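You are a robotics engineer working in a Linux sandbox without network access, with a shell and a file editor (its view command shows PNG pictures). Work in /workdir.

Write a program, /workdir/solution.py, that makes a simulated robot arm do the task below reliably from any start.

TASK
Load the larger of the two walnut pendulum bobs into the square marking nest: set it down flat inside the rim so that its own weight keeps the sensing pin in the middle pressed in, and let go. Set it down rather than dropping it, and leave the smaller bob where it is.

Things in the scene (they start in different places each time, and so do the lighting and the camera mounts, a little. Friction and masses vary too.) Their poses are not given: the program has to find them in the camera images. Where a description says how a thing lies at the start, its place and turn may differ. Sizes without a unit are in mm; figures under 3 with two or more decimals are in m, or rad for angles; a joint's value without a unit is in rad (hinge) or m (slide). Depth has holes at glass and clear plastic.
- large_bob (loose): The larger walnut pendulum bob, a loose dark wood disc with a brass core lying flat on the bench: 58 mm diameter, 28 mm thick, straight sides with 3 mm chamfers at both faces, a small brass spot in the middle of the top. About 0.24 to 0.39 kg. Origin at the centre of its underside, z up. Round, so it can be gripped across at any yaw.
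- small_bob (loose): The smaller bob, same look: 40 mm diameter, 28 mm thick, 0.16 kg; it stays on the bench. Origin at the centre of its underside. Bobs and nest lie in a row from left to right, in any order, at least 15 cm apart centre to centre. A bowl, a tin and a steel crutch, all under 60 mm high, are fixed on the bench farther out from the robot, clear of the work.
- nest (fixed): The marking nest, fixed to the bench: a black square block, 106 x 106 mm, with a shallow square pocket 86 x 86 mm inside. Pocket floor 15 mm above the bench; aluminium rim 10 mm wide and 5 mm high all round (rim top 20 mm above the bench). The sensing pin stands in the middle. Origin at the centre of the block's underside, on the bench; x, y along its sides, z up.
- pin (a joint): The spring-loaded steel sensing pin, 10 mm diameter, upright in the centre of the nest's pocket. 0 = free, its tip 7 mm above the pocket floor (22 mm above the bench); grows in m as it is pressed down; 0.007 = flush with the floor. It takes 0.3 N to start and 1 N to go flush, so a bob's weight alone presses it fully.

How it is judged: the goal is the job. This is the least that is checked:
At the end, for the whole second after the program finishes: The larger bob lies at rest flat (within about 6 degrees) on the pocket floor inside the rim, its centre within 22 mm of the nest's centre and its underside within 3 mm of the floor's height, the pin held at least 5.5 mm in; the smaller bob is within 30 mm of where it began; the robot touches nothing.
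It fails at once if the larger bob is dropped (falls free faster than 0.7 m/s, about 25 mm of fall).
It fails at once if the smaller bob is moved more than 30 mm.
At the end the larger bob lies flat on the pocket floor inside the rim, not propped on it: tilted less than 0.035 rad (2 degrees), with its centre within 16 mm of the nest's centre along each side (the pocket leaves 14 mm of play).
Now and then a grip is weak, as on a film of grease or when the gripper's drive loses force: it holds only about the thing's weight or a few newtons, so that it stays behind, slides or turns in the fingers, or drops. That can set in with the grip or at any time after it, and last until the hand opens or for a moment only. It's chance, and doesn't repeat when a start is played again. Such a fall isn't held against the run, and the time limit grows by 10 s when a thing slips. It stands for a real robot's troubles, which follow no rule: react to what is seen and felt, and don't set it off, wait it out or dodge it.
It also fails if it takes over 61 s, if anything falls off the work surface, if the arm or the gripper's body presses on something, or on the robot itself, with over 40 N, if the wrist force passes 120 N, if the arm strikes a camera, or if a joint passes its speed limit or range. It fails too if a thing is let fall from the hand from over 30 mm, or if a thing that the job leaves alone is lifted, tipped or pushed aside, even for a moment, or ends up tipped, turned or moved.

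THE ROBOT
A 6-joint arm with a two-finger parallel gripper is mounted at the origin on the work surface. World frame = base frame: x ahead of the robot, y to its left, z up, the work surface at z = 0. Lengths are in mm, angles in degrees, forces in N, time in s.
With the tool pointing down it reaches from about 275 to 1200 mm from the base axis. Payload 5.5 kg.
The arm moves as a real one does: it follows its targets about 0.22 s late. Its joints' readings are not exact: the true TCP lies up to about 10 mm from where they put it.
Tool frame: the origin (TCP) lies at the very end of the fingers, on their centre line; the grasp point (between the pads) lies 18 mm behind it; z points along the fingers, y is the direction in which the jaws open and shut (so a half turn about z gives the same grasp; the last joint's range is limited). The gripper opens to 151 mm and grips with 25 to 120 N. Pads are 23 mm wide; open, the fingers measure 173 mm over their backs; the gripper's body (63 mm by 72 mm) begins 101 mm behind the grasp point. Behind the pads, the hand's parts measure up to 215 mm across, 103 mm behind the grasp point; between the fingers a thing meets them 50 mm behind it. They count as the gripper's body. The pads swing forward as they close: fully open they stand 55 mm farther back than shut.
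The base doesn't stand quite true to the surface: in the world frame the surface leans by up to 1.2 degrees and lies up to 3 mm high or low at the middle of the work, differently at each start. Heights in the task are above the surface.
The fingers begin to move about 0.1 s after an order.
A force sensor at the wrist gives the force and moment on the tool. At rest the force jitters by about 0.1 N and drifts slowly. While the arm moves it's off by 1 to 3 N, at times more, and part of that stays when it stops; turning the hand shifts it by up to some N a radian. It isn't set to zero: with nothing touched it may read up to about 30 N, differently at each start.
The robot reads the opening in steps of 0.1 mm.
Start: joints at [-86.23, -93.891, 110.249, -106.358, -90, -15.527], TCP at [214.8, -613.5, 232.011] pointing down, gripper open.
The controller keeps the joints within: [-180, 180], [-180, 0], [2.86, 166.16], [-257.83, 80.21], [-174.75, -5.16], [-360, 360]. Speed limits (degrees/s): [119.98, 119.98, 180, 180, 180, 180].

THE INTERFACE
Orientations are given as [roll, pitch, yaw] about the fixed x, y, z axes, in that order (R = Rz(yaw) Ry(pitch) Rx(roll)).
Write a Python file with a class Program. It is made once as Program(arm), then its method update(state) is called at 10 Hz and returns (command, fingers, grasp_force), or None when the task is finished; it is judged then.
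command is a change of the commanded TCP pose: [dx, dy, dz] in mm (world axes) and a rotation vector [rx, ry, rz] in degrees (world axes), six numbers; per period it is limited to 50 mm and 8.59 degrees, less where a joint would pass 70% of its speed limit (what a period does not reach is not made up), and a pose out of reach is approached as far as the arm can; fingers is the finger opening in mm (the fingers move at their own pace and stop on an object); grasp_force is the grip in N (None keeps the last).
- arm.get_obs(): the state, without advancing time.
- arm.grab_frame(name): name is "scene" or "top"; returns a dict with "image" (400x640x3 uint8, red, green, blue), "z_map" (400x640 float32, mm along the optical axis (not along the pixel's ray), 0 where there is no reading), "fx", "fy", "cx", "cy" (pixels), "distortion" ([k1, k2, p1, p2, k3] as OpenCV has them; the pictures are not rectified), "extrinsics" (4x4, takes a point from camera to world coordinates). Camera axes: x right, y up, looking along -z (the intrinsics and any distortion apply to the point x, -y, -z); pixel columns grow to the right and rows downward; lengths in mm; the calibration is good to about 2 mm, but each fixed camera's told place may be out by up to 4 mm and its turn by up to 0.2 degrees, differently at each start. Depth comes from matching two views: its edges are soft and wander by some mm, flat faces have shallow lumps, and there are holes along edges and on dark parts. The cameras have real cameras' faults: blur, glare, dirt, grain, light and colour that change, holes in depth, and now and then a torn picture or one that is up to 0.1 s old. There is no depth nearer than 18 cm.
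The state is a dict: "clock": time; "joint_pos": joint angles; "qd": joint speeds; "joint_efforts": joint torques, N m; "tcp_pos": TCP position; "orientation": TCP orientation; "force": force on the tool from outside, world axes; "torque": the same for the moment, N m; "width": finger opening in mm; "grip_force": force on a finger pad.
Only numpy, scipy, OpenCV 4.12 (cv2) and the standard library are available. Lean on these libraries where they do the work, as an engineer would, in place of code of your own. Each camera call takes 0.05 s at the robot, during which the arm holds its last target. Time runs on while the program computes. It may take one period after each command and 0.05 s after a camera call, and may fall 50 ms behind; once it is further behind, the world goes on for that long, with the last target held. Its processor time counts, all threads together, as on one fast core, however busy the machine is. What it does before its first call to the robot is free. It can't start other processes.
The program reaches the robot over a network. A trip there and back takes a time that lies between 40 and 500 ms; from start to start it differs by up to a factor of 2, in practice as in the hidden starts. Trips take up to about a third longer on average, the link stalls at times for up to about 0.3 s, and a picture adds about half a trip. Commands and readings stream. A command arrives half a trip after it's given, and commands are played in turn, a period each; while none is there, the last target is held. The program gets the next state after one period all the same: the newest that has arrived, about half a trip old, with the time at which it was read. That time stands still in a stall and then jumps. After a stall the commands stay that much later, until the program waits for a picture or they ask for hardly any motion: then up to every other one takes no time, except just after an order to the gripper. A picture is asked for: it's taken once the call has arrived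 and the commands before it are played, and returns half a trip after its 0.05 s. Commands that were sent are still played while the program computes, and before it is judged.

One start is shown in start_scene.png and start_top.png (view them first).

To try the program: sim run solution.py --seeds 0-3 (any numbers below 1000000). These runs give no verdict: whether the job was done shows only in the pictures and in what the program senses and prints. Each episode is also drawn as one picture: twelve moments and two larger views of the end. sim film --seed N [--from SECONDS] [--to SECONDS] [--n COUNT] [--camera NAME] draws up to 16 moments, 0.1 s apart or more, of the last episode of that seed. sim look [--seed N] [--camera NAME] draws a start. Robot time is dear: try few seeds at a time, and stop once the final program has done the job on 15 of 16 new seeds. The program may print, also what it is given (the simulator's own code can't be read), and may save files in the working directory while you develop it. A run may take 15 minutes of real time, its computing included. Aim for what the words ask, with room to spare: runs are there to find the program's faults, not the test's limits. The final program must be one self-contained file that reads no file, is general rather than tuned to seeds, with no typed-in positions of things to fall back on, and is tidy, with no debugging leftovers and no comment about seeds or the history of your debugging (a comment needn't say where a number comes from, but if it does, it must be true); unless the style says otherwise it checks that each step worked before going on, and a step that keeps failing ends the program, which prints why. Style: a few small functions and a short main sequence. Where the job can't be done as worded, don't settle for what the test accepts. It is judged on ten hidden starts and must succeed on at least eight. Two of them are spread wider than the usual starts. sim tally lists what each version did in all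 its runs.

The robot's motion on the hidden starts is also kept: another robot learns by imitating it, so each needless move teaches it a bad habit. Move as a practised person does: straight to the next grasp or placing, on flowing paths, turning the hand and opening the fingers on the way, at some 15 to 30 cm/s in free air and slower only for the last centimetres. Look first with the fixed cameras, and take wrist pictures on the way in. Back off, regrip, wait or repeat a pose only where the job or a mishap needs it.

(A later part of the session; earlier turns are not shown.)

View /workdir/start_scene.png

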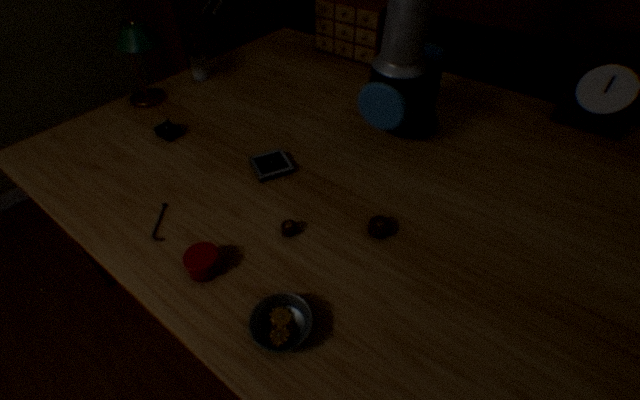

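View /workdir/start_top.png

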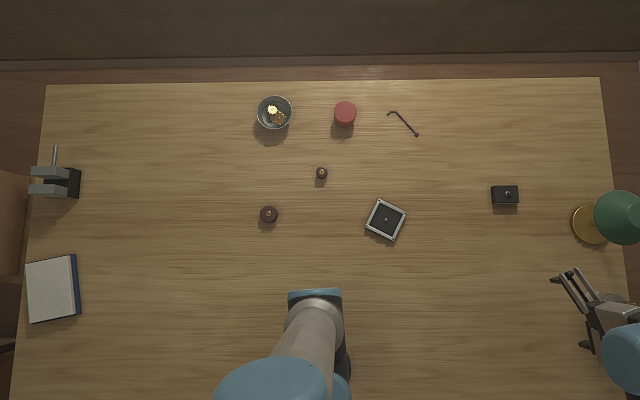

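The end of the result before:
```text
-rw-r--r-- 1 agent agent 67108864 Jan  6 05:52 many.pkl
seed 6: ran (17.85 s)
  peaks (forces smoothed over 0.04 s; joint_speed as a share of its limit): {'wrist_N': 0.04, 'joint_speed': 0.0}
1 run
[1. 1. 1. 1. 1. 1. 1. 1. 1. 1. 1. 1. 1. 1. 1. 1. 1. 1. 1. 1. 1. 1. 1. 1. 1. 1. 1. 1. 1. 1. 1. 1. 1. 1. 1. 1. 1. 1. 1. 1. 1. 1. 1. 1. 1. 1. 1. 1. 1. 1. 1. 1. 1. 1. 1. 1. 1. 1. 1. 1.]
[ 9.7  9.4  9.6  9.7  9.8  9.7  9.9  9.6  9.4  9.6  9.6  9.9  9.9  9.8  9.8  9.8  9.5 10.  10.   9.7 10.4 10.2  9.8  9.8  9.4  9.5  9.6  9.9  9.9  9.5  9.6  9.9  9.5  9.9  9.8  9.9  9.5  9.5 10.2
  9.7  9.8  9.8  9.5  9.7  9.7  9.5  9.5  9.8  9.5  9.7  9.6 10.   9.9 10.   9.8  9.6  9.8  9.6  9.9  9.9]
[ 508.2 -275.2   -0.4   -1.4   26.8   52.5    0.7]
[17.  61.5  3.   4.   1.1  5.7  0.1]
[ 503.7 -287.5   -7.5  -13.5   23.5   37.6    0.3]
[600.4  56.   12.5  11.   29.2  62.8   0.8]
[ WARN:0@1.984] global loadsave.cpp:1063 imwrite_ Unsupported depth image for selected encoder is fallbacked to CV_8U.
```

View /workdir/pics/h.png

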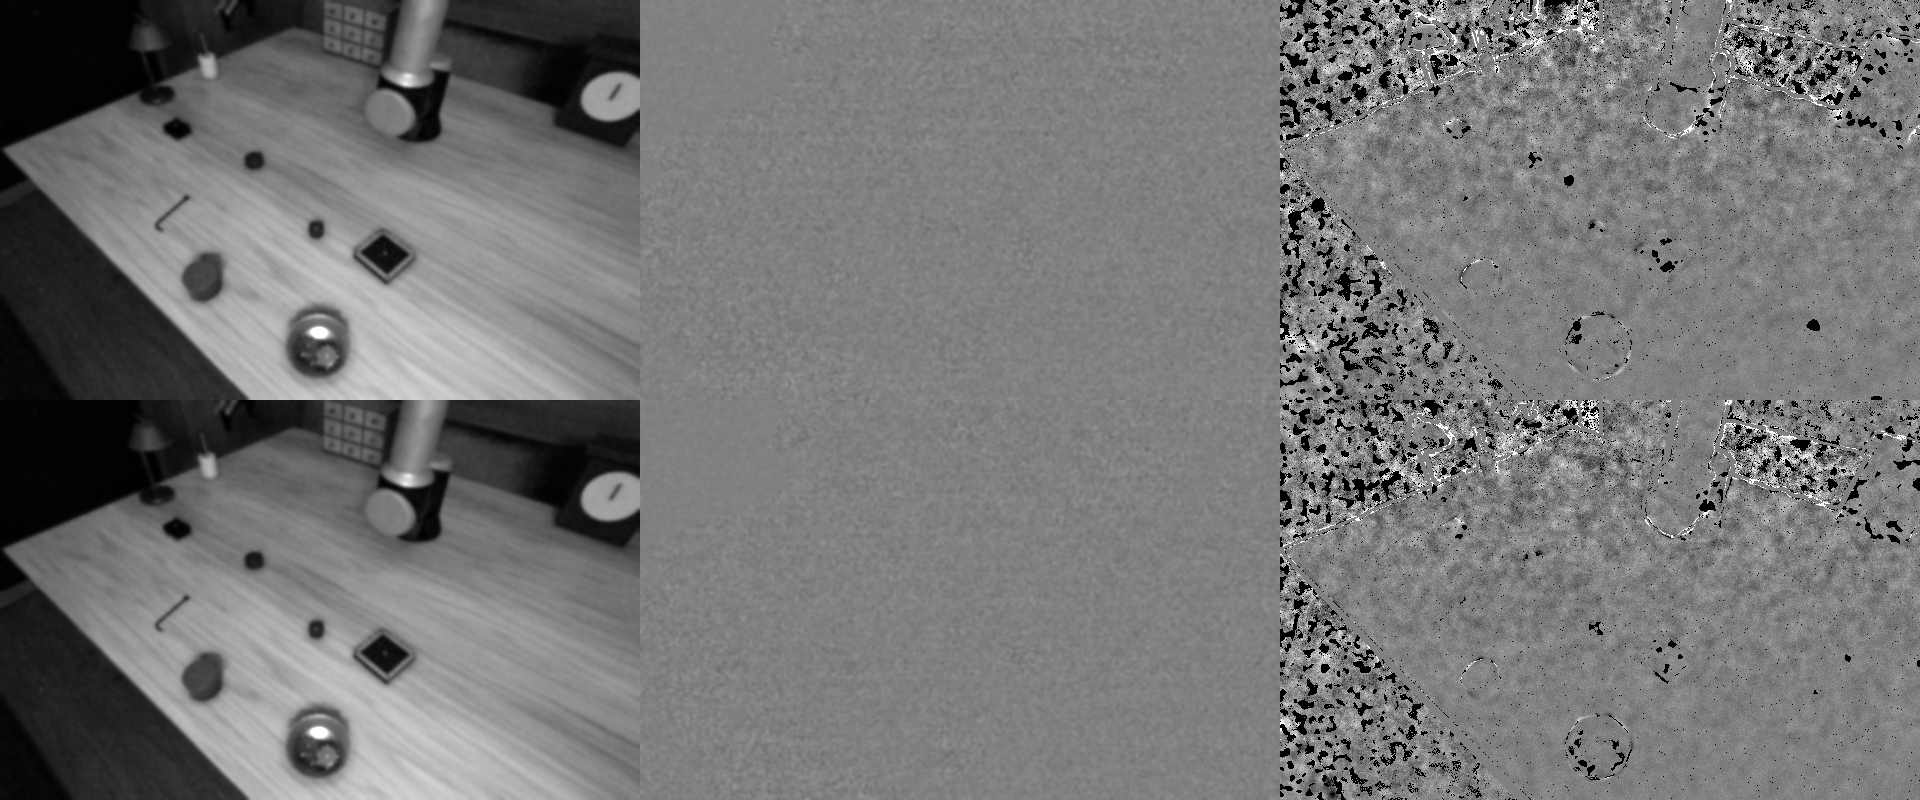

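```bash
cd /workdir; cat > solution.py <<'E'
"""Load the larger pendulum bob into the marking nest.

Depth from both cameras says roughly where things are, and their outlines in the scene
camera's picture say exactly where. The same camera measures the hand on its way in, so
the errors of the camera's mount and of the arm's readings cancel.

Positions are in mm in the bench frame (z = 0 on the bench), as the scene camera sees it.
"""
from collections import namedtuple

import cv2
import numpy as np
from scipy import interpolate, ndimage
from scipy.spatial.transform import Rotation

# The things.
LARGE_RADIUS, SMALL_RADIUS, BOB_HEIGHT, CHAMFER = 29.0, 20.0, 28.0, 3.0
NEST_HALF, POCKET_HALF, FLOOR_HEIGHT, RIM_HEIGHT = 53.0, 43.0, 15.0, 20.0

# The hand, in the tool frame.
OPEN, CLOSED, RELEASED = 100.0, 44.0, 85.0  # CLOSED is still wider than the small bob
GRIP_FORCE = 30.0
GRIP_DEPTH = 18.0  # fingertips below the bob's top, which keeps them clear of the rim
BODY_FACE = 20.5  # x of the flat face of the gripper's body
FINGER_FACE = 13.0  # x of the outline below, which is (y, z) along one finger at OPEN
FINGER_OUTLINE = np.array([(7, -118), (46, -72), (49.5, -57), (49.5, -18), (60, -18), (60, -50)])

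# Motion.
PERIOD = 0.1
SPEED, ACCELERATION, TURN_SPEED = 280.0, 700.0, 70.0
HOVER_HEIGHT, CARRY_LIFT, LOOK_HEIGHT = 45.0, 55.0, 90.0
FLOOR_MARGIN = 5.0  # the floor is felt for this far above and below its expected height
MAX_LEAD = 1.8  # how far the target may run ahead of the arm there; this bounds the force
TOUCH_FORCE, SEATING_FORCE = 5.0, 20.0

MIN_CONTRAST = 0.2  # step in log brightness that counts as an outline
PICTURES, ATTEMPTS = 3, 4
UP = np.array([0.0, 0.0, 1.0])

Lump = namedtuple("Lump", "centre top diameter yaw")
Nest = namedtuple("Nest", "centre yaw")


class Failure(Exception):
    """A step keeps failing: the program ends."""


class Mishap(Exception):
    """The bob is not where it should be: look for it and try again."""


# ---------------------------------------------------------------- geometry

def transform(matrix, points):
    return points @ matrix[:3, :3].T + matrix[:3, 3]


def about_z(yaw):
    return Rotation.from_euler("z", yaw, degrees=True)


def pointing_down(yaw):
    return Rotation.from_euler("xyz", [180, 0, yaw], degrees=True)


def at_height(point, z):
    return np.array([point[0], point[1], z])


def off_centre(nest, points):
    """Distance from the nest's centre along whichever of its sides gives more."""
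    x, y = np.moveaxis((points - nest.centre) @ about_z(nest.yaw).as_matrix()[:, :2], -1, 0)
    return np.maximum(abs(x), abs(y))


def in_work_area(points):
    x, y = points[..., 0], points[..., 1]
    return (x > 250) & (x < 850) & (abs(y) < 500)


# ---------------------------------------------------------------- seeing

def fit_bench(points):
    """The bench-to-world matrix of the plane that most of the points lie in."""
    points = points[in_work_area(points)]
    terms = np.c_[points[:, :2], np.ones(len(points))]
    plane = np.zeros(3)
    for tolerance in (25, 10, 6, 5):
        near = abs(terms @ plane - points[:, 2]) < tolerance
        plane = np.linalg.lstsq(terms[near], points[near, 2], rcond=None)[0]
    bench = np.eye(4)
    bench[:3, :3] = Rotation.from_rotvec([plane[1], -plane[0], 0]).as_matrix()
    bench[2, 3] = plane[2]
    return bench


class View:
    """One picture, with its depth as points in the bench frame."""

    def __init__(self, frame, bench=None):
        self.matrix = np.array([[frame["fx"], 0, frame["cx"]], [0, frame["fy"], frame["cy"]], [0, 0, 1]])
        self.distortion = np.asarray(frame["distortion"], float)
        depth = np.where(frame["z_map"] > 0, frame["z_map"], np.nan)
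        x, y = cv2.initInverseRectificationMap(
            self.matrix, self.distortion, None, np.eye(3), depth.shape[::-1], cv2.CV_32FC1)
        local = np.dstack([x * depth, y * depth, depth])
        to_world = frame["extrinsics"] @ np.diag([1, -1, -1, 1])
        self.bench = fit_bench(transform(to_world, local[::3, ::3])) if bench is None else bench
        self.pose = np.linalg.inv(self.bench) @ to_world
        self.points = transform(self.pose, local)
        self.shade = np.log(cv2.cvtColor(frame["image"], cv2.COLOR_RGB2GRAY) + np.float32(4))

    def project(self, points):
        local = transform(np.linalg.inv(self.pose), points)
        return cv2.projectPoints(local, np.zeros(3), np.zeros(3), self.matrix, self.distortion)[0][:, 0]

    def align(self, light, dark, axes=np.eye(3)[:2]):
        """Slide an outline, given by points either side of it, along two axes to where it fits.

        Returns the contrast across the outline and the shift.
        """
        points = np.vstack([light, dark])
        shift = np.zeros(3)
        for steps in (np.arange(-18, 19, 2.0), np.arange(-2, 2.1, 0.5)):
            trials = np.dstack(np.meshgrid(steps, steps)).reshape(-1, 2)
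            pixels = self.project(points + shift)
            slopes = [self.project(points + shift + axis) - pixels for axis in axes]
            moved = pixels + np.tensordot(trials, slopes, 1)
            shade = cv2.remap(self.shade, moved.astype(np.float32), None, cv2.INTER_LINEAR,
                              borderMode=cv2.BORDER_REPLICATE)
            contrast = shade[:, :len(light)].mean(axis=1) - shade[:, len(light):].mean(axis=1)
            shift = shift + trials[contrast.argmax()] @ axes
        return contrast.max(), shift


def find_lumps(view, nest=None):
    """The low things that stand up from the bench, or from the nest if that is given."""
    height = view.points[..., 2]
    raised = (height > 10) & (height < 65)
    if nest is not None:
        raised &= (height > RIM_HEIGHT + 8) | (off_centre(nest, view.points) > NEST_HALF + 10)
    mask = cv2.morphologyEx(raised.astype(np.uint8), cv2.MORPH_OPEN, np.ones((2, 2)))
    labels, _ = ndimage.label(cv2.dilate(mask, np.ones((5, 5))))
    lumps = []
    for label, box in enumerate(ndimage.find_objects(labels), 1):
        points = view.points[box][(labels[box] == label) & raised[box]]
        if len(points) < 25:
            continue
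        top = np.percentile(points[:, 2], 75)
        hull = cv2.convexHull(points[points[:, 2] > top - 10, :2].astype(np.float32))
        centre = at_height(cv2.minEnclosingCircle(hull)[0], 0)
        if in_work_area(centre):
            diameter = np.sqrt(4 * cv2.contourArea(hull) / np.pi)
            lumps.append(Lump(centre, top, diameter, cv2.minAreaRect(hull)[2]))
    return lumps


def bob_outline(view, centre, radius):
    """The silhouette of a bob on the bench: its top edge behind, its bottom edge in front."""
    outward = about_z(np.arange(0, 360, 7.5)).apply([1, 0, 0])
    in_front = outward @ (view.pose[:3, 3] - centre) > 0
    edge = centre + radius * outward + np.outer(np.where(in_front, CHAMFER, BOB_HEIGHT - CHAMFER), UP)
    return edge + 3 * outward, edge - 3 * outward


def nest_outline(centre, yaw):
    """The edge between the bright rim and the black pocket."""
    def square(half):
        side = [(half, along, RIM_HEIGHT) for along in np.linspace(-34, 34, 12)]
        return centre + np.vstack([about_z(yaw + turn).apply(side) for turn in (0, 90, 180, 270)])
    return square(POCKET_HALF + 3), square(POCKET_HALF - 3)


def finger_outline():
    """The edge between the bench and both dark fingers, in the tool frame."""
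    light, dark = [], []
    for start, end in zip(FINGER_OUTLINE, FINGER_OUTLINE[1:]):
        outward = np.array([start[1] - end[1], end[0] - start[0]]) / np.linalg.norm(end - start)
        for point in np.linspace(start, end, 12)[1:-1]:
            for side, (y, z) in ((light, point + 3 * outward), (dark, point - 3 * outward)):
                side += [(FINGER_FACE, y, z), (FINGER_FACE, -y, z)]
    return np.array(light), np.array(dark)


def clearest(fits):
    """Of (contrast, thing) pairs, the thing with the most contrast; None if none has enough."""
    contrast, thing = max(fits, key=lambda fit: fit[0], default=(0, None))
    return thing if contrast > MIN_CONTRAST else None


def find_nest(view, lumps):
    fits = []
    for lump in lumps:
        if lump.top < RIM_HEIGHT + 4 and 90 < lump.diameter < 145:
            for yaw in lump.yaw + np.arange(-9, 10, 3):
                contrast, shift = view.align(*nest_outline(lump.centre, yaw))
                fits.append((contrast, Nest(lump.centre + shift, yaw)))
    return clearest(fits)


def find_bob(view, lumps, radius, other=None):
    """The centre of the underside of a bob on the bench that is not the bob at `other`."""
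    fits = []
    for lump in lumps:
        if other is not None and np.linalg.norm(lump.centre - other) < 35:
            continue
        if abs(lump.top - BOB_HEIGHT) < 9 and abs(lump.diameter - 2 * radius) < 18:
            contrast, shift = view.align(*bob_outline(view, lump.centre, radius))
            fits.append((contrast, lump.centre + shift))
    return clearest(fits)


def find_bob_on_nest(lumps, nest):
    """The same for the large bob in the nest or propped on it, where only depth shows it."""
    for lump in lumps:
        near = off_centre(nest, lump.centre) < NEST_HALF + LARGE_RADIUS
        if near and lump.top > BOB_HEIGHT + 6 and abs(lump.diameter - 2 * LARGE_RADIUS) < 16:
            return at_height(lump.centre, lump.top - BOB_HEIGHT)
    return None


def find_hand(view, position, rotation):
    """How far the hand, open and facing the camera, is from the given pose; None if unclear."""
    axes = rotation.as_matrix().T
    x, y, z = np.moveaxis((view.points - position) @ axes.T, -1, 0)
    face = x[(abs(x - BODY_FACE) < 25) & (abs(y) < 22) & (z > -225) & (z < -160)]
    if len(face) < 50:
        return None
    forward = (np.median(face) - BODY_FACE) * axes[0]
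    light, dark = (position + forward + side @ axes for side in finger_outline())
    contrast, shift = view.align(light, dark, axes[1:])
    return clearest([(contrast, forward + shift)])


# ---------------------------------------------------------------- planning

def timed_path(controls, turn_angle):
    """(point, share of the way) for each period of a smooth move that eases into its end."""
    degree = min(2, len(controls) - 1)
    knots = np.r_[[0] * degree, np.linspace(0, 1, len(controls) - degree + 1), [1] * degree]
    curve = interpolate.BSpline(knots, controls, degree)(np.linspace(0, 1, 200))
    along = np.r_[0, np.cumsum(np.linalg.norm(np.diff(curve, axis=0), axis=1))]
    length = max(along[-1], 1e-3)
    cruise = min(SPEED, TURN_SPEED * length / max(turn_angle, 1e-3))
    done = speed = 0.0
    while done < length:
        speed = min(speed + ACCELERATION * PERIOD, cruise, 20 + 3.5 * (length - done))
        done = min(length, done + speed * PERIOD)
        yield np.array([np.interp(done, along, column) for column in curve.T]), done / length


def carry_route(start, end, small):
    """Control points of a low arch that bends aside rather than pass over the small bob."""
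    height = max(start[2] + CARRY_LIFT, end[2] + 25) if start[2] < RIM_HEIGHT else start[2] + 30
    way = at_height(end - start, 0)
    share = (small - start) @ way / max(way @ way, 1)
    via = start + way / 2
    if 0 < share < 1:
        aside = np.cross(UP, way) / np.linalg.norm(way)
        gap = (start - small) @ aside
        clearance = LARGE_RADIUS + SMALL_RADIUS + 15
        if abs(gap) < clearance:
            side = np.sign(gap) if abs(gap) > 15 else -np.sign(aside @ small)
            # The curve gets three quarters of the way out to its control point.
            via = start + share * way + (side * clearance - gap) / 0.75 * aside
    return [at_height(start, height), at_height(via, height), at_height(end, height), end]


def plan_regrip(bob, yaw, nest, small):
    """The fingertip position and the least turn from `yaw` that keep the fingers clear."""
    reach = np.linspace(LARGE_RADIUS, OPEN / 2 + 12, 5)
    sweep = [(x, side * y, 0) for x in (-12, 0, 12) for y in reach for side in (1, -1)]
    grips = []
    for turn in range(-90, 91, 10):
        fingers = at_height(bob, 0) + about_z(yaw + turn).apply(sweep)
        if np.linalg.norm(fingers - small, axis=1).min() > SMALL_RADIUS + 10:
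            over_nest = off_centre(nest, fingers).min() < NEST_HALF + 5
            height = max(bob[2] + BOB_HEIGHT - GRIP_DEPTH, RIM_HEIGHT + 5 if over_nest else 0)
            grips.append((height, abs(turn), yaw + turn))
    if not grips:
        raise Failure("there is no room for the fingers around the bob")
    height, _, yaw = min(grips)
    return at_height(bob, height), yaw


# ---------------------------------------------------------------- acting

class Robot:
    """The arm in the bench frame. Methods that take time yield one command per period."""

    def __init__(self, arm):
        self.arm = arm
        self.state = arm.get_obs()
        self.bench = None
        self.offset = np.zeros(3)  # where the hand is seen, less where the joints put it
        self.target, self.rotation = self.state["tcp_pos"], self.world_rotation()
        self.opening = OPEN

    def look(self, camera):
        view = View(self.arm.grab_frame(camera), self.bench if camera == "scene" else None)
        self.state = self.arm.get_obs()
        return view

    def world_rotation(self):
        return Rotation.from_euler("xyz", self.state["orientation"], degrees=True)

    def tilt(self):
        return Rotation.from_matrix(self.bench[:3, :3])

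    def from_world(self, point):
        return transform(np.linalg.inv(self.bench), point) + self.offset

    def position(self):
        return self.from_world(self.state["tcp_pos"])

    def commanded(self):
        return self.from_world(self.target)

    def holding(self):
        return self.state["width"] > CLOSED + 4

    def command(self, point, rotation):
        target = transform(self.bench, point - self.offset)
        change = np.r_[target - self.target, (rotation * self.rotation.inv()).as_rotvec(degrees=True)]
        self.target, self.rotation = target, rotation
        return change, self.opening, GRIP_FORCE

    def wait(self, seconds, until=lambda: False):
        for _ in range(round(seconds / PERIOD)):
            if until():
                return True
            yield np.zeros(6), self.opening, GRIP_FORCE
        return until()

    def glide(self, route, yaw=None, stop=lambda: False):
        """Move along the curve with these control points, turning to `yaw` on the way."""
        start = self.rotation
        end = start if yaw is None else self.tilt() * pointing_down(yaw)
        turn = (end * start.inv()).as_rotvec()
        for point, share in timed_path([self.commanded(), *route], np.degrees(np.linalg.norm(turn))):
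            if stop():
                return
            yield self.command(point, Rotation.from_rotvec(share * turn) * start)


def survey(robot):
    """Find the nest and both bobs; returns them and the yaw that faces the scene camera."""
    for _ in range(PICTURES):
        top, scene = robot.look("top"), robot.look("scene")
        lumps = find_lumps(top) + find_lumps(scene)
        nest = find_nest(scene, lumps)
        large = find_bob(scene, lumps, LARGE_RADIUS)
        small = find_bob(scene, lumps, SMALL_RADIUS, other=large)
        if nest is not None and large is not None and small is not None:
            robot.bench = scene.bench
            x, y, _ = scene.pose[:3, 3] - large
            return nest, large, small, np.degrees(np.arctan2(y, x))
    raise Failure("the nest and both bobs could not be found")


def measure_hand(robot):
    """Correct the arm's readings by where the scene camera sees the hand."""
    for _ in range(PICTURES):
        yield from robot.wait(0.2)
        view = robot.look("scene")
        offset = find_hand(view, robot.position(), robot.tilt().inv() * robot.world_rotation())
        if offset is not None:
            robot.offset = robot.offset + offset
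            return
    raise Failure("the hand could not be found in the picture")


def grip(robot):
    yield from robot.wait(0.1)
    robot.opening = CLOSED
    firm = yield from robot.wait(1.5, lambda: robot.state["grip_force"] > GRIP_FORCE / 2
                                 and robot.state["width"] < 2 * LARGE_RADIUS + 4)
    if not (firm and robot.holding()):
        yield from release(robot)
        raise Mishap("the fingers did not close firmly on the bob")


def carry(robot, seat, small):
    """Bring the bob to just above the pocket floor; returns the force read in free air."""
    forces = []

    def interrupted():
        forces.append(robot.state["force"][2])
        over_pocket = np.linalg.norm((robot.position() - seat)[:2]) < 20
        landed = over_pocket and len(forces) > 10 and forces[-1] - np.median(forces) > SEATING_FORCE
        return landed or not robot.holding()

    yield from robot.glide(carry_route(robot.commanded(), seat + FLOOR_MARGIN * UP, small), stop=interrupted)
    return np.median(forces)


def set_down(robot, seat, free_force):
    """Lower the bob until the floor takes its weight.

    An early touch means it has slid or tipped in the fingers, so it is pressed flat.
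    """
    for _ in range(round(6 / PERIOD)):
        if not robot.holding():
            raise Mishap("the bob slipped out of the fingers")
        height = robot.position()[2]
        push = robot.state["force"][2] - free_force
        if push > (TOUCH_FORCE if height < seat[2] + 3 else SEATING_FORCE) or height < seat[2] - FLOOR_MARGIN:
            return
        target = robot.commanded()
        target[2] -= np.clip(target[2] - (height - MAX_LEAD), 0, 0.6)
        yield robot.command(target, robot.rotation)
    raise Failure("the arm does not get down to the pocket floor")


def release(robot):
    robot.opening = RELEASED
    if not (yield from robot.wait(2.0, lambda: robot.state["width"] > 2 * LARGE_RADIUS + 2)):
        raise Failure("the fingers do not open")


def look_for_bob(robot, nest, small):
    """Raise the hand and find the large bob, drawing back if the hand seems to hide it."""
    here = robot.position()
    route = [at_height(here, LOOK_HEIGHT)]
    for drawn_back in (False, True):
        yield from robot.glide(route)
        for _ in range(PICTURES):
            scene = robot.look("scene")
            lumps = find_lumps(scene, nest) + (find_lumps(robot.look("top"), nest) if drawn_back else [])
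            bob = find_bob_on_nest(lumps, nest)
            if bob is None:
                bob = find_bob(scene, lumps, LARGE_RADIUS, other=small)
            if bob is not None:
                return bob
        route = [at_height(here * 340 / np.linalg.norm(here[:2]), 2 * LOOK_HEIGHT)]
    raise Failure("the large bob is not to be seen lying flat within reach")


def seated(bob, nest):
    return off_centre(nest, bob) < POCKET_HALF - LARGE_RADIUS and abs(bob[2] - FLOOR_HEIGHT) < 5


def load_bob(robot):
    nest, bob, small, yaw = survey(robot)
    yield from robot.glide([at_height(bob, 2.5 * HOVER_HEIGHT), at_height(bob, HOVER_HEIGHT)], yaw)
    yield from measure_hand(robot)
    tips = at_height(bob, BOB_HEIGHT - GRIP_DEPTH)
    for _ in range(ATTEMPTS):
        robot.opening = OPEN
        yield from robot.glide([at_height(tips, robot.commanded()[2]), tips], yaw)
        seat = at_height(nest.centre, FLOOR_HEIGHT + tips[2] - bob[2])
        try:
            yield from grip(robot)
            free_force = yield from carry(robot, seat, small)
            yield from set_down(robot, seat, free_force)
            yield from release(robot)
        except Mishap as mishap:
            print(f"Mishap: {mishap}.")
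        bob = yield from look_for_bob(robot, nest, small)
        if seated(bob, nest):
            print("The large bob is seated in the nest.")
            return
        tips, yaw = plan_regrip(bob, yaw, nest, small)
    raise Failure(f"the bob is not in the nest after {ATTEMPTS} attempts")


class Program:
    def __init__(self, arm):
        self.robot = Robot(arm)
        self.steps = load_bob(self.robot)

    def update(self, state):
        self.robot.state = state
        try:
            return next(self.steps, None)
        except Failure as failure:
            print(f"Stopped: {failure}.")
            return None
E
cat > off.py <<'E'
import pickle,glob,time,numpy as np
from solution import *
np.set_printoptions(precision=1,suppress=True,linewidth=200)
def go(t,s):
    t0=time.process_time(); sc=View(s); L=find_lumps(sc)+(find_lumps(View(t)) if t else [])
    n=find_nest(sc,L); b=find_bob(sc,L,29); s=find_bob(sc,L,20,b); return n,b,s,round(time.process_time()-t0,2)
for p in sorted(glob.glob('data/*.pkl')):
    F=[f for _,f in pickle.load(open(p,'rb'))['f']]
    print(*go(F[0],F[1])); print(*go(F[2],F[3]))
R=[go(None,pickle.load(open(p,'rb'))) for p in glob.glob('many/*')]
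ok=[r for r in R if all(x is not None for x in r)]; print(len(ok)); A=np.array([[*r[0].centre,*r[1],*r[2]] for r in ok]); print(A.min(0),A.max(0))
E
python3 off.py
cat > mkdbg.sh <<'E'
cat solution.py dbg_tail.py > dbg.py
E
cat > dbg_tail.py <<'E'

# ---- development instrumentation
import pickle, os
np.set_printoptions(precision=1,suppress=True,linewidth=200)
LOG=[]; PICS=[]; G={}
def wrap(name):
    f=globals()[name]
    def g(robot,*a):
        r=yield from f(robot,*a)
        s=robot.state
        print(f"{s['clock']:.1f} {name} pos",robot.position(),'w',round(s['width'],1),'gf',round(s['grip_force']),'fz',round(s['force'][2],1),'->',r, ('offset',robot.offset) if name=='measure_hand' else '', ('gap',robot.position()-a[0]) if name=='set_down' else '', ('rel',r-a[0].centre) if name=='look_for_bob' else '')
        return r
    globals()[name]=g
for n in('measure_hand','grip','carry','set_down','release','look_for_bob'): wrap(n)
_survey=survey
def survey(robot):
    r=_survey(robot); G['s']=r; print(r); return r
_load=load_bob
def load_bob(robot):
    yield from _load(robot)
    print('T',robot.state['clock'])
    if TRUTH:
        yield from robot.glide([np.array([400,-480,200.])]); yield from robot.wait(.3); robot.look('top'); robot.look('scene')
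TRUTH=True
class Tap:
    def __init__(s,a): s.a=a
    def get_obs(s): return s.a.get_obs()
    def grab_frame(s,n):
        f=s.a.grab_frame(n); PICS.append((n,f,s.a.get_obs())); return f
_P=Program
class Program(_P):
    def __init__(s,arm): super().__init__(Tap(arm))
    def update(s,st):
        r=super().update(st); LOG.append((st,s.robot.target.copy(),s.robot.opening))
        if r is None:
            os.makedirs('runs',exist_ok=True); n=f"runs/{int(G['s'][1][0])}_{int(G['s'][1][1])}.pkl"; pickle.dump((LOG,PICS,s.robot.bench,s.robot.offset),open(n,'wb')); print(n)
        return r
E
sh mkdbg.sh
```

```text
Nest(centre=array([548.8, 247.7,   0. ]), yaw=np.float64(56.56235122680664)) [557.5 -48.1   0. ] [ 561.8 -289.8    0. ] 0.11
Nest(centre=array([548.5, 246.6,   0. ]), yaw=np.float64(55.47697830200195)) [558.5 -47.2   0. ] [ 561. -289.    0.] 0.11
Nest(centre=array([581.5, -76.3,   0. ]), yaw=np.float64(5.060005187988281)) [547.2 114.2   0. ] [ 452.3 -250.5    0. ] 0.11
Nest(centre=array([580.8, -76.4,   0. ]), yaw=np.float64(4.81866979598999)) [546.4 114.5   0. ] [ 452.7 -250.1    0. ] 0.1
Nest(centre=array([ 585.4, -231.3,    0. ]), yaw=np.float64(61.3530158996582)) [485.6 119.8   0. ] [490.7 271.9   0. ] 0.1
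Nest(centre=array([ 585.1, -231.4,    0. ]), yaw=np.float64(61.12440490722656)) [485.8 119.6   0. ] [490.8 271.5   0. ] 0.1
Nest(centre=array([537.2, -62.5,   0. ]), yaw=np.float64(29.723833084106445)) [556.9 115.6   0. ] [ 568.4 -221.5    0. ] 0.11
Nest(centre=array([536.9, -62. ,   0. ]), yaw=np.float64(32.260032653808594)) [556.3 115.2   0. ] [ 569.1 -222.2    0. ] 0.1
Nest(centre=array([546.4, 255.2,   0. ]), yaw=np.float64(75.8908920288086)) [ 576.9 -285.9    0. ] [451.8 -24.1   0. ] 0.11
Nest(centre=array([546.4, 255.2,   0. ]), yaw=np.float64(75.75172424316406)) [ 577.2 -286.5    0. ] [450.7 -24.6   0. ] 0.1
Nest(centre=array([ 555. , -144.3,    0. ]), yaw=np.float64(62.66499710083008)) [589.8  94.2   0. ] [576.3 293.4   0. ] 0.1
Nest(centre=array([ 555.5, -145. ,    0. ]), yaw=np.float64(61.31601333618164)) [589.8  94.2   0. ] [576.1 293.8   0. ] 0.1
60
[ 558.9  221.5    0.   504.  -287.7    0.   601.2   43.6    0. ] [ 560.8  222.9    0.   507.  -285.1    0.   603.1   45.7    0. ]
```

```bash
cd /workdir; sim run dbg.py --seeds 0-3
```

```text
seed 0: ran (16.01 s, 0.28 s of it while the program computed)
  peaks (forces smoothed over 0.04 s; joint_speed as a share of its limit): {'wrist_N': 19.01, 'joint_speed': 0.27}
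  printed:
    (Nest(centre=array([548.8, 247.5,   0. ]), yaw=np.float64(55.248409271240234)), array([557.5, -48.1,   0. ]), array([ 560.6, -289.7,    0. ]), np.float64(44.29099418796826))
    4.1 measure_hand pos [550.1 -46.2  49.7] w 99.9 gf 0 fz -30.3 -> None ('offset', array([-7.1,  2.2,  4. ]))  
    5.4 grip pos [557.9 -48.3  10.6] w 56.5 gf 29 fz -18.3 -> None   
    7.2 carry pos [549.3 236.7  46.1] w 56.4 gf 32 fz -33.6 -> -32.72027016279203   
    9.0 set_down pos [548.7 247.4  25.5] w 56.4 gf 33 fz -26.7 -> None  ('gap', array([-0.1, -0. ,  0.5])) 
    9.4 release pos [548.9 247.5  24.3] w 73.4 gf 0 fz -30.5 -> None   
    10.5 look_for_bob pos [549.  247.5  87.9] w 84.9 gf 0 fz -30.7 -> [547.2 245.6  15.7]   ('rel', array([-1.6, -1.9, 15.7]))
    The large bob is seated in the nest.
    T 10.5167
    runs/557_-48.pkl
seed 1: ran (15.21 s, 0.32 s of it while the program computed)
  peaks (forces smoothed over 0.04 s; joint_speed as a share of its limit): {'wrist_N': 17.74, 'joint_speed': 0.29}
  printed:
    (Nest(centre=array([537.2, -62.1,   0. ]), yaw=np.float64(31.232467651367188)), array([556.2, 115.3,   0. ]), array([ 569. , -224.6,    0. ]), np.float64(30.752186829703984))
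    4.6 measure_hand pos [555.7 120.   45.7] w 99.9 gf 0 fz -7.7 -> None ('offset', array([-0.4,  5. ,  0. ]))  
    6.0 grip pos [556.8 115.3  10.6] w 56.4 gf 30 fz 2.3 -> None   
    7.4 carry pos [538.5 -52.3  47.7] w 56.2 gf 32 fz -11.4 -> -11.463679193688314   
    9.1 set_down pos [537. -62.  26.] w 56.3 gf 33 fz -6.1 -> None  ('gap', array([-0.2,  0.1,  1. ])) 
    9.5 release pos [537.3 -62.1  24.8] w 71.9 gf 0 fz -8.0 -> None   
    10.6 look_for_bob pos [537.4 -62.2  88.1] w 84.9 gf 0 fz -8.2 -> [533.8 -62.5  14.7]   ('rel', array([-3.4, -0.4, 14.7]))
    The large bob is seated in the nest.
    T 10.6167
    runs/556_115.pkl
seed 2: ran (16.12 s, 0.33 s of it while the program computed)
  peaks (forces smoothed over 0.04 s; joint_speed as a share of its limit): {'wrist_N': 28.39, 'joint_speed': 0.32}
  printed:
    (Nest(centre=array([ 585.4, -231.8,    0. ]), yaw=np.float64(61.3530158996582)), array([485.6, 119.8,   0. ]), array([490.7, 272.4,   0. ]), np.float64(28.636747590444543))
    5.0 measure_hand pos [482.4 124.9  44.1] w 99.9 gf 0 fz -26.4 -> None ('offset', array([-3.1,  5.1, -1. ]))  
    6.5 grip pos [486.1 119.7  10.5] w 56.7 gf 30 fz -14.7 -> None   
    8.5 carry pos [ 579.2 -208.2   53.1] w 56.4 gf 32 fz -30.1 -> -29.264057849219565   
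    10.2 set_down pos [ 586.  -232.3   28.1] w 56.4 gf 34 fz -6.9 -> None  ('gap', array([ 0.7, -0.5,  3.1])) 
    10.6 release pos [ 585.6 -231.9   26.8] w 69.4 gf 0 fz -26.7 -> None   
    11.8 look_for_bob pos [ 585.7 -232.1   87.5] w 84.9 gf 0 fz -25.8 -> [ 582.8 -233.2   14.8]   ('rel', array([-2.6, -1.4, 14.8]))
    The large bob is seated in the nest.
    T 11.825
    runs/485_119.pkl
seed 3: ran (16.31 s, 0.27 s of it while the program computed)
  peaks (forces smoothed over 0.04 s; joint_speed as a share of its limit): {'wrist_N': 22.69, 'joint_speed': 0.3}
  printed:
    (Nest(centre=array([581.4, -76.1,   0. ]), yaw=np.float64(5.1639933586120605)), array([547.3, 113.3,   0. ]), array([ 451.8, -249.4,    0. ]), np.float64(30.336095936888906))
    4.8 measure_hand pos [544.9 116.4  47.9] w 99.9 gf 0 fz 0.4 -> None ('offset', array([-2.3,  3.3,  2.5]))  
    6.3 grip pos [547.7 113.2  10.4] w 56.2 gf 31 fz 8.3 -> None   
    7.7 carry pos [577.9 -52.7  56.3] w 56.2 gf 32 fz -1.9 -> -2.6804232063740017   
    9.9 set_down pos [581.4 -76.   25.5] w 56.2 gf 33 fz 4.0 -> None  ('gap', array([-0.1,  0. ,  0.5])) 
    10.4 release pos [581.4 -76.1  24.1] w 77.1 gf 0 fz 0.4 -> None   
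    11.5 look_for_bob pos [581.6 -76.1  87.6] w 84.9 gf 0 fz 0.7 -> [582.  -79.6  12.8]   ('rel', array([ 0.5, -3.6, 12.8]))
    The large bob is seated in the nest.
    T 11.5417
    runs/547_113.pkl
seed 0 drawn, picture: /workdir/pics/film_16_0.png
seed 1 drawn, picture: /workdir/pics/film_16_1.png
seed 2 drawn, picture: /workdir/pics/film_16_2.png
seed 3 drawn, picture: /workdir/pics/film_16_3.png
4 run
```

```bash
cd /workdir; cat > truth.py <<'E'
import pickle,sys,numpy as np
from solution import *
np.set_printoptions(precision=1,suppress=True,linewidth=200)
ims=[]
for p in sys.argv[1:]:
    LOG,PICS,bench,off=pickle.load(open(p,'rb'))
    v0=View(PICS[0][1]); nest=find_nest(v0,find_lumps(v0))
    f=[f for n,f,_ in PICS if n=='top'][-1]; v=View(f,v0.bench)
    x,y=np.meshgrid(np.arange(-70,70,.5),np.arange(-70,70,.5))
    P=about_z(nest.yaw).apply(np.c_[x.ravel(),y.ravel(),x.ravel()*0+43])+nest.centre
    im=cv2.remap(f['image'][...,::-1].copy(),v.project(P).reshape(280,280,2).astype('f4'),None,cv2.INTER_CUBIC)
    g=cv2.GaussianBlur(im[...,1].astype('f4'),(0,0),6)[100:180,100:180]; k=np.unravel_index(g.argmax(),g.shape); print(p,'brass spot off centre',np.array(k[::-1])/2-20)
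    im=np.clip(im*1.6,0,255).astype('u1'); im[140,::3]=im[::3,140]=(255,255,0); ims.append(im)
while len(ims)%4: ims.append(ims[0]*0)
cv2.imwrite('pics/t.png',np.vstack([np.hstack(ims[i:i+4]) for i in range(0,len(ims),4)]))
E
python3 truth.py runs/*; python3 - <<'E'
import pickle,numpy as np
np.set_printoptions(precision=1,suppress=True,linewidth=200)
LOG=pickle.load(open('/workdir/runs/485_119.pkl','rb'))[0]
for s,t,w in LOG[28:105]: print(round(s['clock'],2),t,s['tcp_pos'],s['force'],w,round(s['width'],1),round(s['grip_force']))
E
```

View /workdir/pics/t.png

View /workdir/pics/film_16_2.png

```text
runs/485_119.pkl brass spot off centre [ 6.  -4.5]
runs/547_113.pkl brass spot off centre [10.   1.5]
runs/556_115.pkl brass spot off centre [-1.  -5.5]
runs/557_-48.pkl brass spot off centre [ 2.5 -5.5]
3.55 [474.8  90.2  72. ] [425.5 -48.3 119.5] [  0.4  -5.8 -26.2] 100.0 99.9 0
3.63 [480.  104.2  63.4] [433.4 -27.2 113.7] [ -1.2  -7.6 -25.9] 100.0 99.9 0
3.74 [483.  112.4  56.4] [443.5   0.1 105.7] [ -0.7  -7.8 -26.3] 100.0 99.9 0
3.85 [484.6 116.7  50.7] [453.5  27.2  96.9] [ -1.9  -6.3 -23.7] 100.0 99.9 0
3.95 [485.2 118.5  46.4] [462.5  51.8  87.9] [  0.7  -5.4 -25.5] 100.0 99.9 0
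4.05 [485.4 118.9  43.4] [470.4  73.9  78.3] [  2.1  -6.7 -28. ] 100.0 99.9 0
4.14 [485.4 118.9  43.3] [475.9  90.   70. ] [ -1.7  -5.4 -26.5] 100.0 99.9 0
4.26 [485.4 118.9  43.3] [480.6 104.1  60.9] [  1.   -5.6 -26.4] 100.0 99.9 0
4.33 [485.4 118.9  43.3] [482.3 109.4  56.5] [  0.3  -6.1 -26.8] 100.0 99.9 0
4.38 [487.4 115.8  38. ] [483.3 112.7  53.1] [ -1.5  -5.9 -26.7] 100.0 99.9 0
5.13 [488.3 114.6  26. ] [485.4 118.9  43.4] [ -0.7  -6.5 -26.4] 100.0 99.9 0
5.22 [488.6 114.4  18.1] [485.4 118.9  43.4] [ -1.   -6.4 -26.4] 100.0 99.9 0
5.35 [488.6 114.4  13. ] [485.5 118.8  43.2] [ -0.9  -6.1 -25.9] 100.0 99.9 0
5.45 [488.7 114.4   9.7] [486.3 117.7  41.1] [ -1.1  -6.5 -25.6] 100.0 99.9 0
5.56 [488.7 114.4   9.3] [487.4 116.2  34.9] [ -1.9  -5.7 -26. ] 100.0 99.9 0
5.65 [488.7 114.4   9.3] [488.  115.3  28.9] [ -1.   -6.  -26.6] 100.0 99.9 0
5.74 [488.7 114.4   9.3] [488.3 114.8  22.9] [ -0.2  -6.9 -26.1] 44.0 99.9 0
5.85 [488.7 114.4   9.3] [488.5 114.6  16.8] [ -1.2  -7.  -26.4] 44.0 99.9 0
5.95 [488.7 114.4   9.3] [488.5 114.5  13. ] [ -1.2  -6.3 -27. ] 44.0 99.9 0
6.01 [488.7 114.4   9.3] [488.5 114.5  11.5] [ -1.1  -6.4 -26.6] 44.0 99.9 0
6.11 [488.7 114.4   9.3] [488.6 114.4  10.2] [ -0.8  -6.2 -26.7] 44.0 98.5 0
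6.26 [488.7 114.4   9.3] [488.6 114.4   9.5] [ -0.5  -6.6 -26.5] 44.0 75.0 0
6.35 [488.7 114.4   9.3] [488.6 114.4   9.4] [  1.  -11.  -22.4] 44.0 60.4 3
6.46 [488.7 113.9  16.3] [489.2 114.4   9.8] [ -4.3  -6.1 -14.7] 44.0 56.7 30
6.55 [489.7 110.3  29.7] [489.2 114.4   9.8] [ -4.3  -6.1 -14.3] 44.0 56.7 30
6.64 [493.   97.8  45.9] [489.2 114.4   9.8] [ -4.6  -6.1 -13.9] 44.0 56.7 30
6.73 [499.8  73.5  57.8] [489.2 114.4   9.8] [ -4.7  -6.2 -13.9] 44.0 56.7 30
6.83 [507.3  46.9  62.2] [489.  114.4  10.1] [  0.   -6.4 -30.2] 44.0 56.4 32
6.95 [514.9  20.   62.7] [488.2 113.9  13.7] [ -0.9  -5.8 -31.1] 44.0 56.4 32
7.04 [522.6  -6.9  62.2] [488.9 111.4  21.4] [ -1.2  -4.3 -31.2] 44.0 56.4 32
7.16 [530.2 -33.8  61.8] [492.  101.6  35.5] [ -0.2  -4.8 -29. ] 44.0 56.4 32
7.24 [537.9 -60.8  61.3] [496.1  88.3  45.4] [ -0.7  -5.7 -28.3] 44.0 56.4 32
7.3 [545.5 -87.7  60.9] [499.7  76.5  51. ] [ -0.3  -5.5 -28. ] 44.0 56.4 32
7.45 [ 553.2 -114.6   60.4] [510.1  40.8  59. ] [ -0.6  -6.8 -29.3] 44.0 56.4 32
7.53 [ 560.8 -141.6   60. ] [516.2  19.3  60.6] [ -0.4  -6.4 -29.3] 44.0 56.4 32
7.62 [ 568.5 -168.5   59.1] [523.1  -4.8  61.3] [ -0.4  -6.9 -29.3] 44.0 56.4 32
7.75 [ 576.1 -195.2   55.9] [532.6 -38.2  61.3] [ -0.9  -6.4 -31.7] 44.0 56.4 32
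7.84 [ 582.1 -216.4   49.8] [539.5 -62.8  61.1] [ -2.8  -8.9 -31.5] 44.0 56.4 32
7.96 [ 585.7 -228.7   42.4] [548.4 -94.1  60.7] [ -1.9  -6.3 -29.6] 44.0 56.4 32
8.05 [ 587.5 -234.7   35.1] [ 555.4 -118.8   60.3] [ -1.1  -5.5 -28.9] 44.0 56.4 32
8.16 [ 588.2 -236.9   29.2] [ 563.7 -148.    59.4] [ -0.7  -7.2 -28.9] 44.0 56.4 32
8.25 [ 588.4 -237.5   25.2] [ 570.5 -172.1   57.4] [ -0.4  -6.2 -29.7] 44.0 56.4 32
8.35 [ 588.4 -237.5   23.3] [ 577.  -195.4   53.2] [ -0.5  -6.9 -29.6] 44.0 56.4 32
8.46 [ 588.4 -237.5   23.3] [ 582.1 -214.3   46.8] [  1.2  -8.3 -30.1] 44.0 56.4 32
8.55 [ 588.4 -237.5   23.3] [ 584.8 -224.7   40.7] [  0.3  -6.9 -30.7] 44.0 56.4 32
8.61 [ 588.4 -237.5   23.3] [ 585.9 -229.1   36.9] [ -0.3  -7.5 -31.4] 44.0 56.4 32
8.73 [ 588.4 -237.5   23.3] [ 587.2 -234.3   30.1] [  0.3  -7.1 -31.7] 44.0 56.4 32
8.82 [ 588.4 -237.5   23.3] [ 587.7 -235.9   26.6] [ -0.9  -6.9 -29.9] 44.0 56.4 32
8.96 [ 588.4 -237.5   22.7] [ 588.  -236.8   24.2] [ -1.1  -6.2 -29.7] 44.0 56.4 32
9.06 [ 588.4 -237.5   22.1] [ 588.1 -237.1   23.6] [ -0.9  -6.3 -29.1] 44.0 56.4 32
9.15 [ 588.4 -237.5   21.5] [ 588.1 -237.2   23.3] [ -0.7  -6.4 -29.4] 44.0 56.4 32
9.21 [ 588.4 -237.5   21.4] [ 588.1 -237.3   23.2] [ -0.8  -6.2 -29.4] 44.0 56.4 32
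9.35 [ 588.4 -237.5   21.3] [ 588.2 -237.3   23.1] [ -0.7  -6.1 -29.1] 44.0 56.4 32
9.43 [ 588.4 -237.4   21. ] [ 588.2 -237.3   22.8] [ -0.7  -5.7 -28.9] 44.0 56.4 32
9.56 [ 588.4 -237.4   20.4] [ 588.2 -237.3   22.2] [ -0.9  -6.5 -29. ] 44.0 56.4 32
9.6 [ 588.4 -237.4   20.2] [ 588.2 -237.3   22. ] [ -0.9  -6.5 -29.1] 44.0 56.4 32
9.76 [ 588.4 -237.4   19.9] [ 588.4 -237.4   21.7] [ -2.5  -5.2 -22.2] 44.0 56.4 33
9.85 [ 588.4 -237.4   19.8] [ 588.5 -237.5   21.6] [ -3.   -4.7 -19.7] 44.0 56.4 33
9.92 [ 588.4 -237.4   19.8] [ 588.6 -237.6   21.6] [ -3.5  -4.6 -17.7] 44.0 56.4 33
9.99 [ 588.4 -237.4   19.7] [ 588.7 -237.7   21.5] [ -4.3  -3.8 -14. ] 44.0 56.4 34
10.16 [ 588.4 -237.4   19.7] [ 589.  -237.9   21.4] [-5.8 -2.7 -6.9] 85.0 56.4 34
10.26 [ 588.4 -237.4   19.7] [ 589.2 -238.    21.4] [-6.6 -2.6 -2.9] 85.0 56.4 34
10.35 [ 588.4 -237.4   19.7] [ 589.3 -238.1   21.3] [-7.2 -2.1 -1.1] 85.0 56.4 35
10.45 [ 588.4 -237.4   19.7] [ 589.4 -238.2   21.3] [-7.4 -1.9  0.2] 85.0 56.4 35
10.49 [ 588.4 -237.4   19.7] [ 589.4 -238.2   21.3] [-7.6 -2.   0.6] 85.0 56.4 35
10.62 [ 588.4 -237.6   26.7] [ 588.6 -237.6   20.1] [ -0.9  -6.2 -26.7] 85.0 69.4 0
10.74 [ 588.4 -237.8   40.7] [ 588.4 -237.4   19.8] [ -0.8  -6.1 -26.5] 85.0 84.8 0
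10.85 [ 588.3 -238.2   57.6] [ 588.4 -237.4   19.8] [ -0.6  -6.4 -26.4] 85.0 84.9 0
10.93 [ 588.3 -238.4   68.6] [ 588.4 -237.4   19.8] [ -0.8  -6.3 -26.4] 85.0 84.9 0
11.02 [ 588.3 -238.6   75.8] [ 588.4 -237.4   19.8] [ -0.9  -6.4 -26.7] 85.0 84.9 0
11.16 [ 588.3 -238.7   80.4] [ 588.2 -237.4   23.9] [ -0.9  -5.8 -27.2] 85.0 84.9 0
11.25 [ 588.3 -238.7   83.3] [ 588.2 -237.6   31.6] [ -1.7  -6.4 -27.5] 85.0 84.9 0
11.33 [ 584.3 -244.    85.5] [ 588.4 -237.9   41.6] [ -2.3  -6.9 -27.4] 85.0 84.9 0
11.93 [ 576.4 -254.7   90. ] [ 588.4 -238.8   82.4] [ -0.6  -6.3 -25.9] 85.0 84.9 0
12.07 [ 564.5 -270.7   96.7] [ 588.3 -238.7   83.1] [ -0.7  -6.4 -26.5] 85.0 84.9 0
12.17 [ 548.7 -291.9  105.6] [ 588.2 -238.8   83.2] [ -0.3  -5.7 -27. ] 85.0 84.9 0
12.24 [ 532.8 -313.2  114.5] [ 587.5 -239.7   83.6] [  0.2  -6.1 -27.1] 85.0 84.9 0
```

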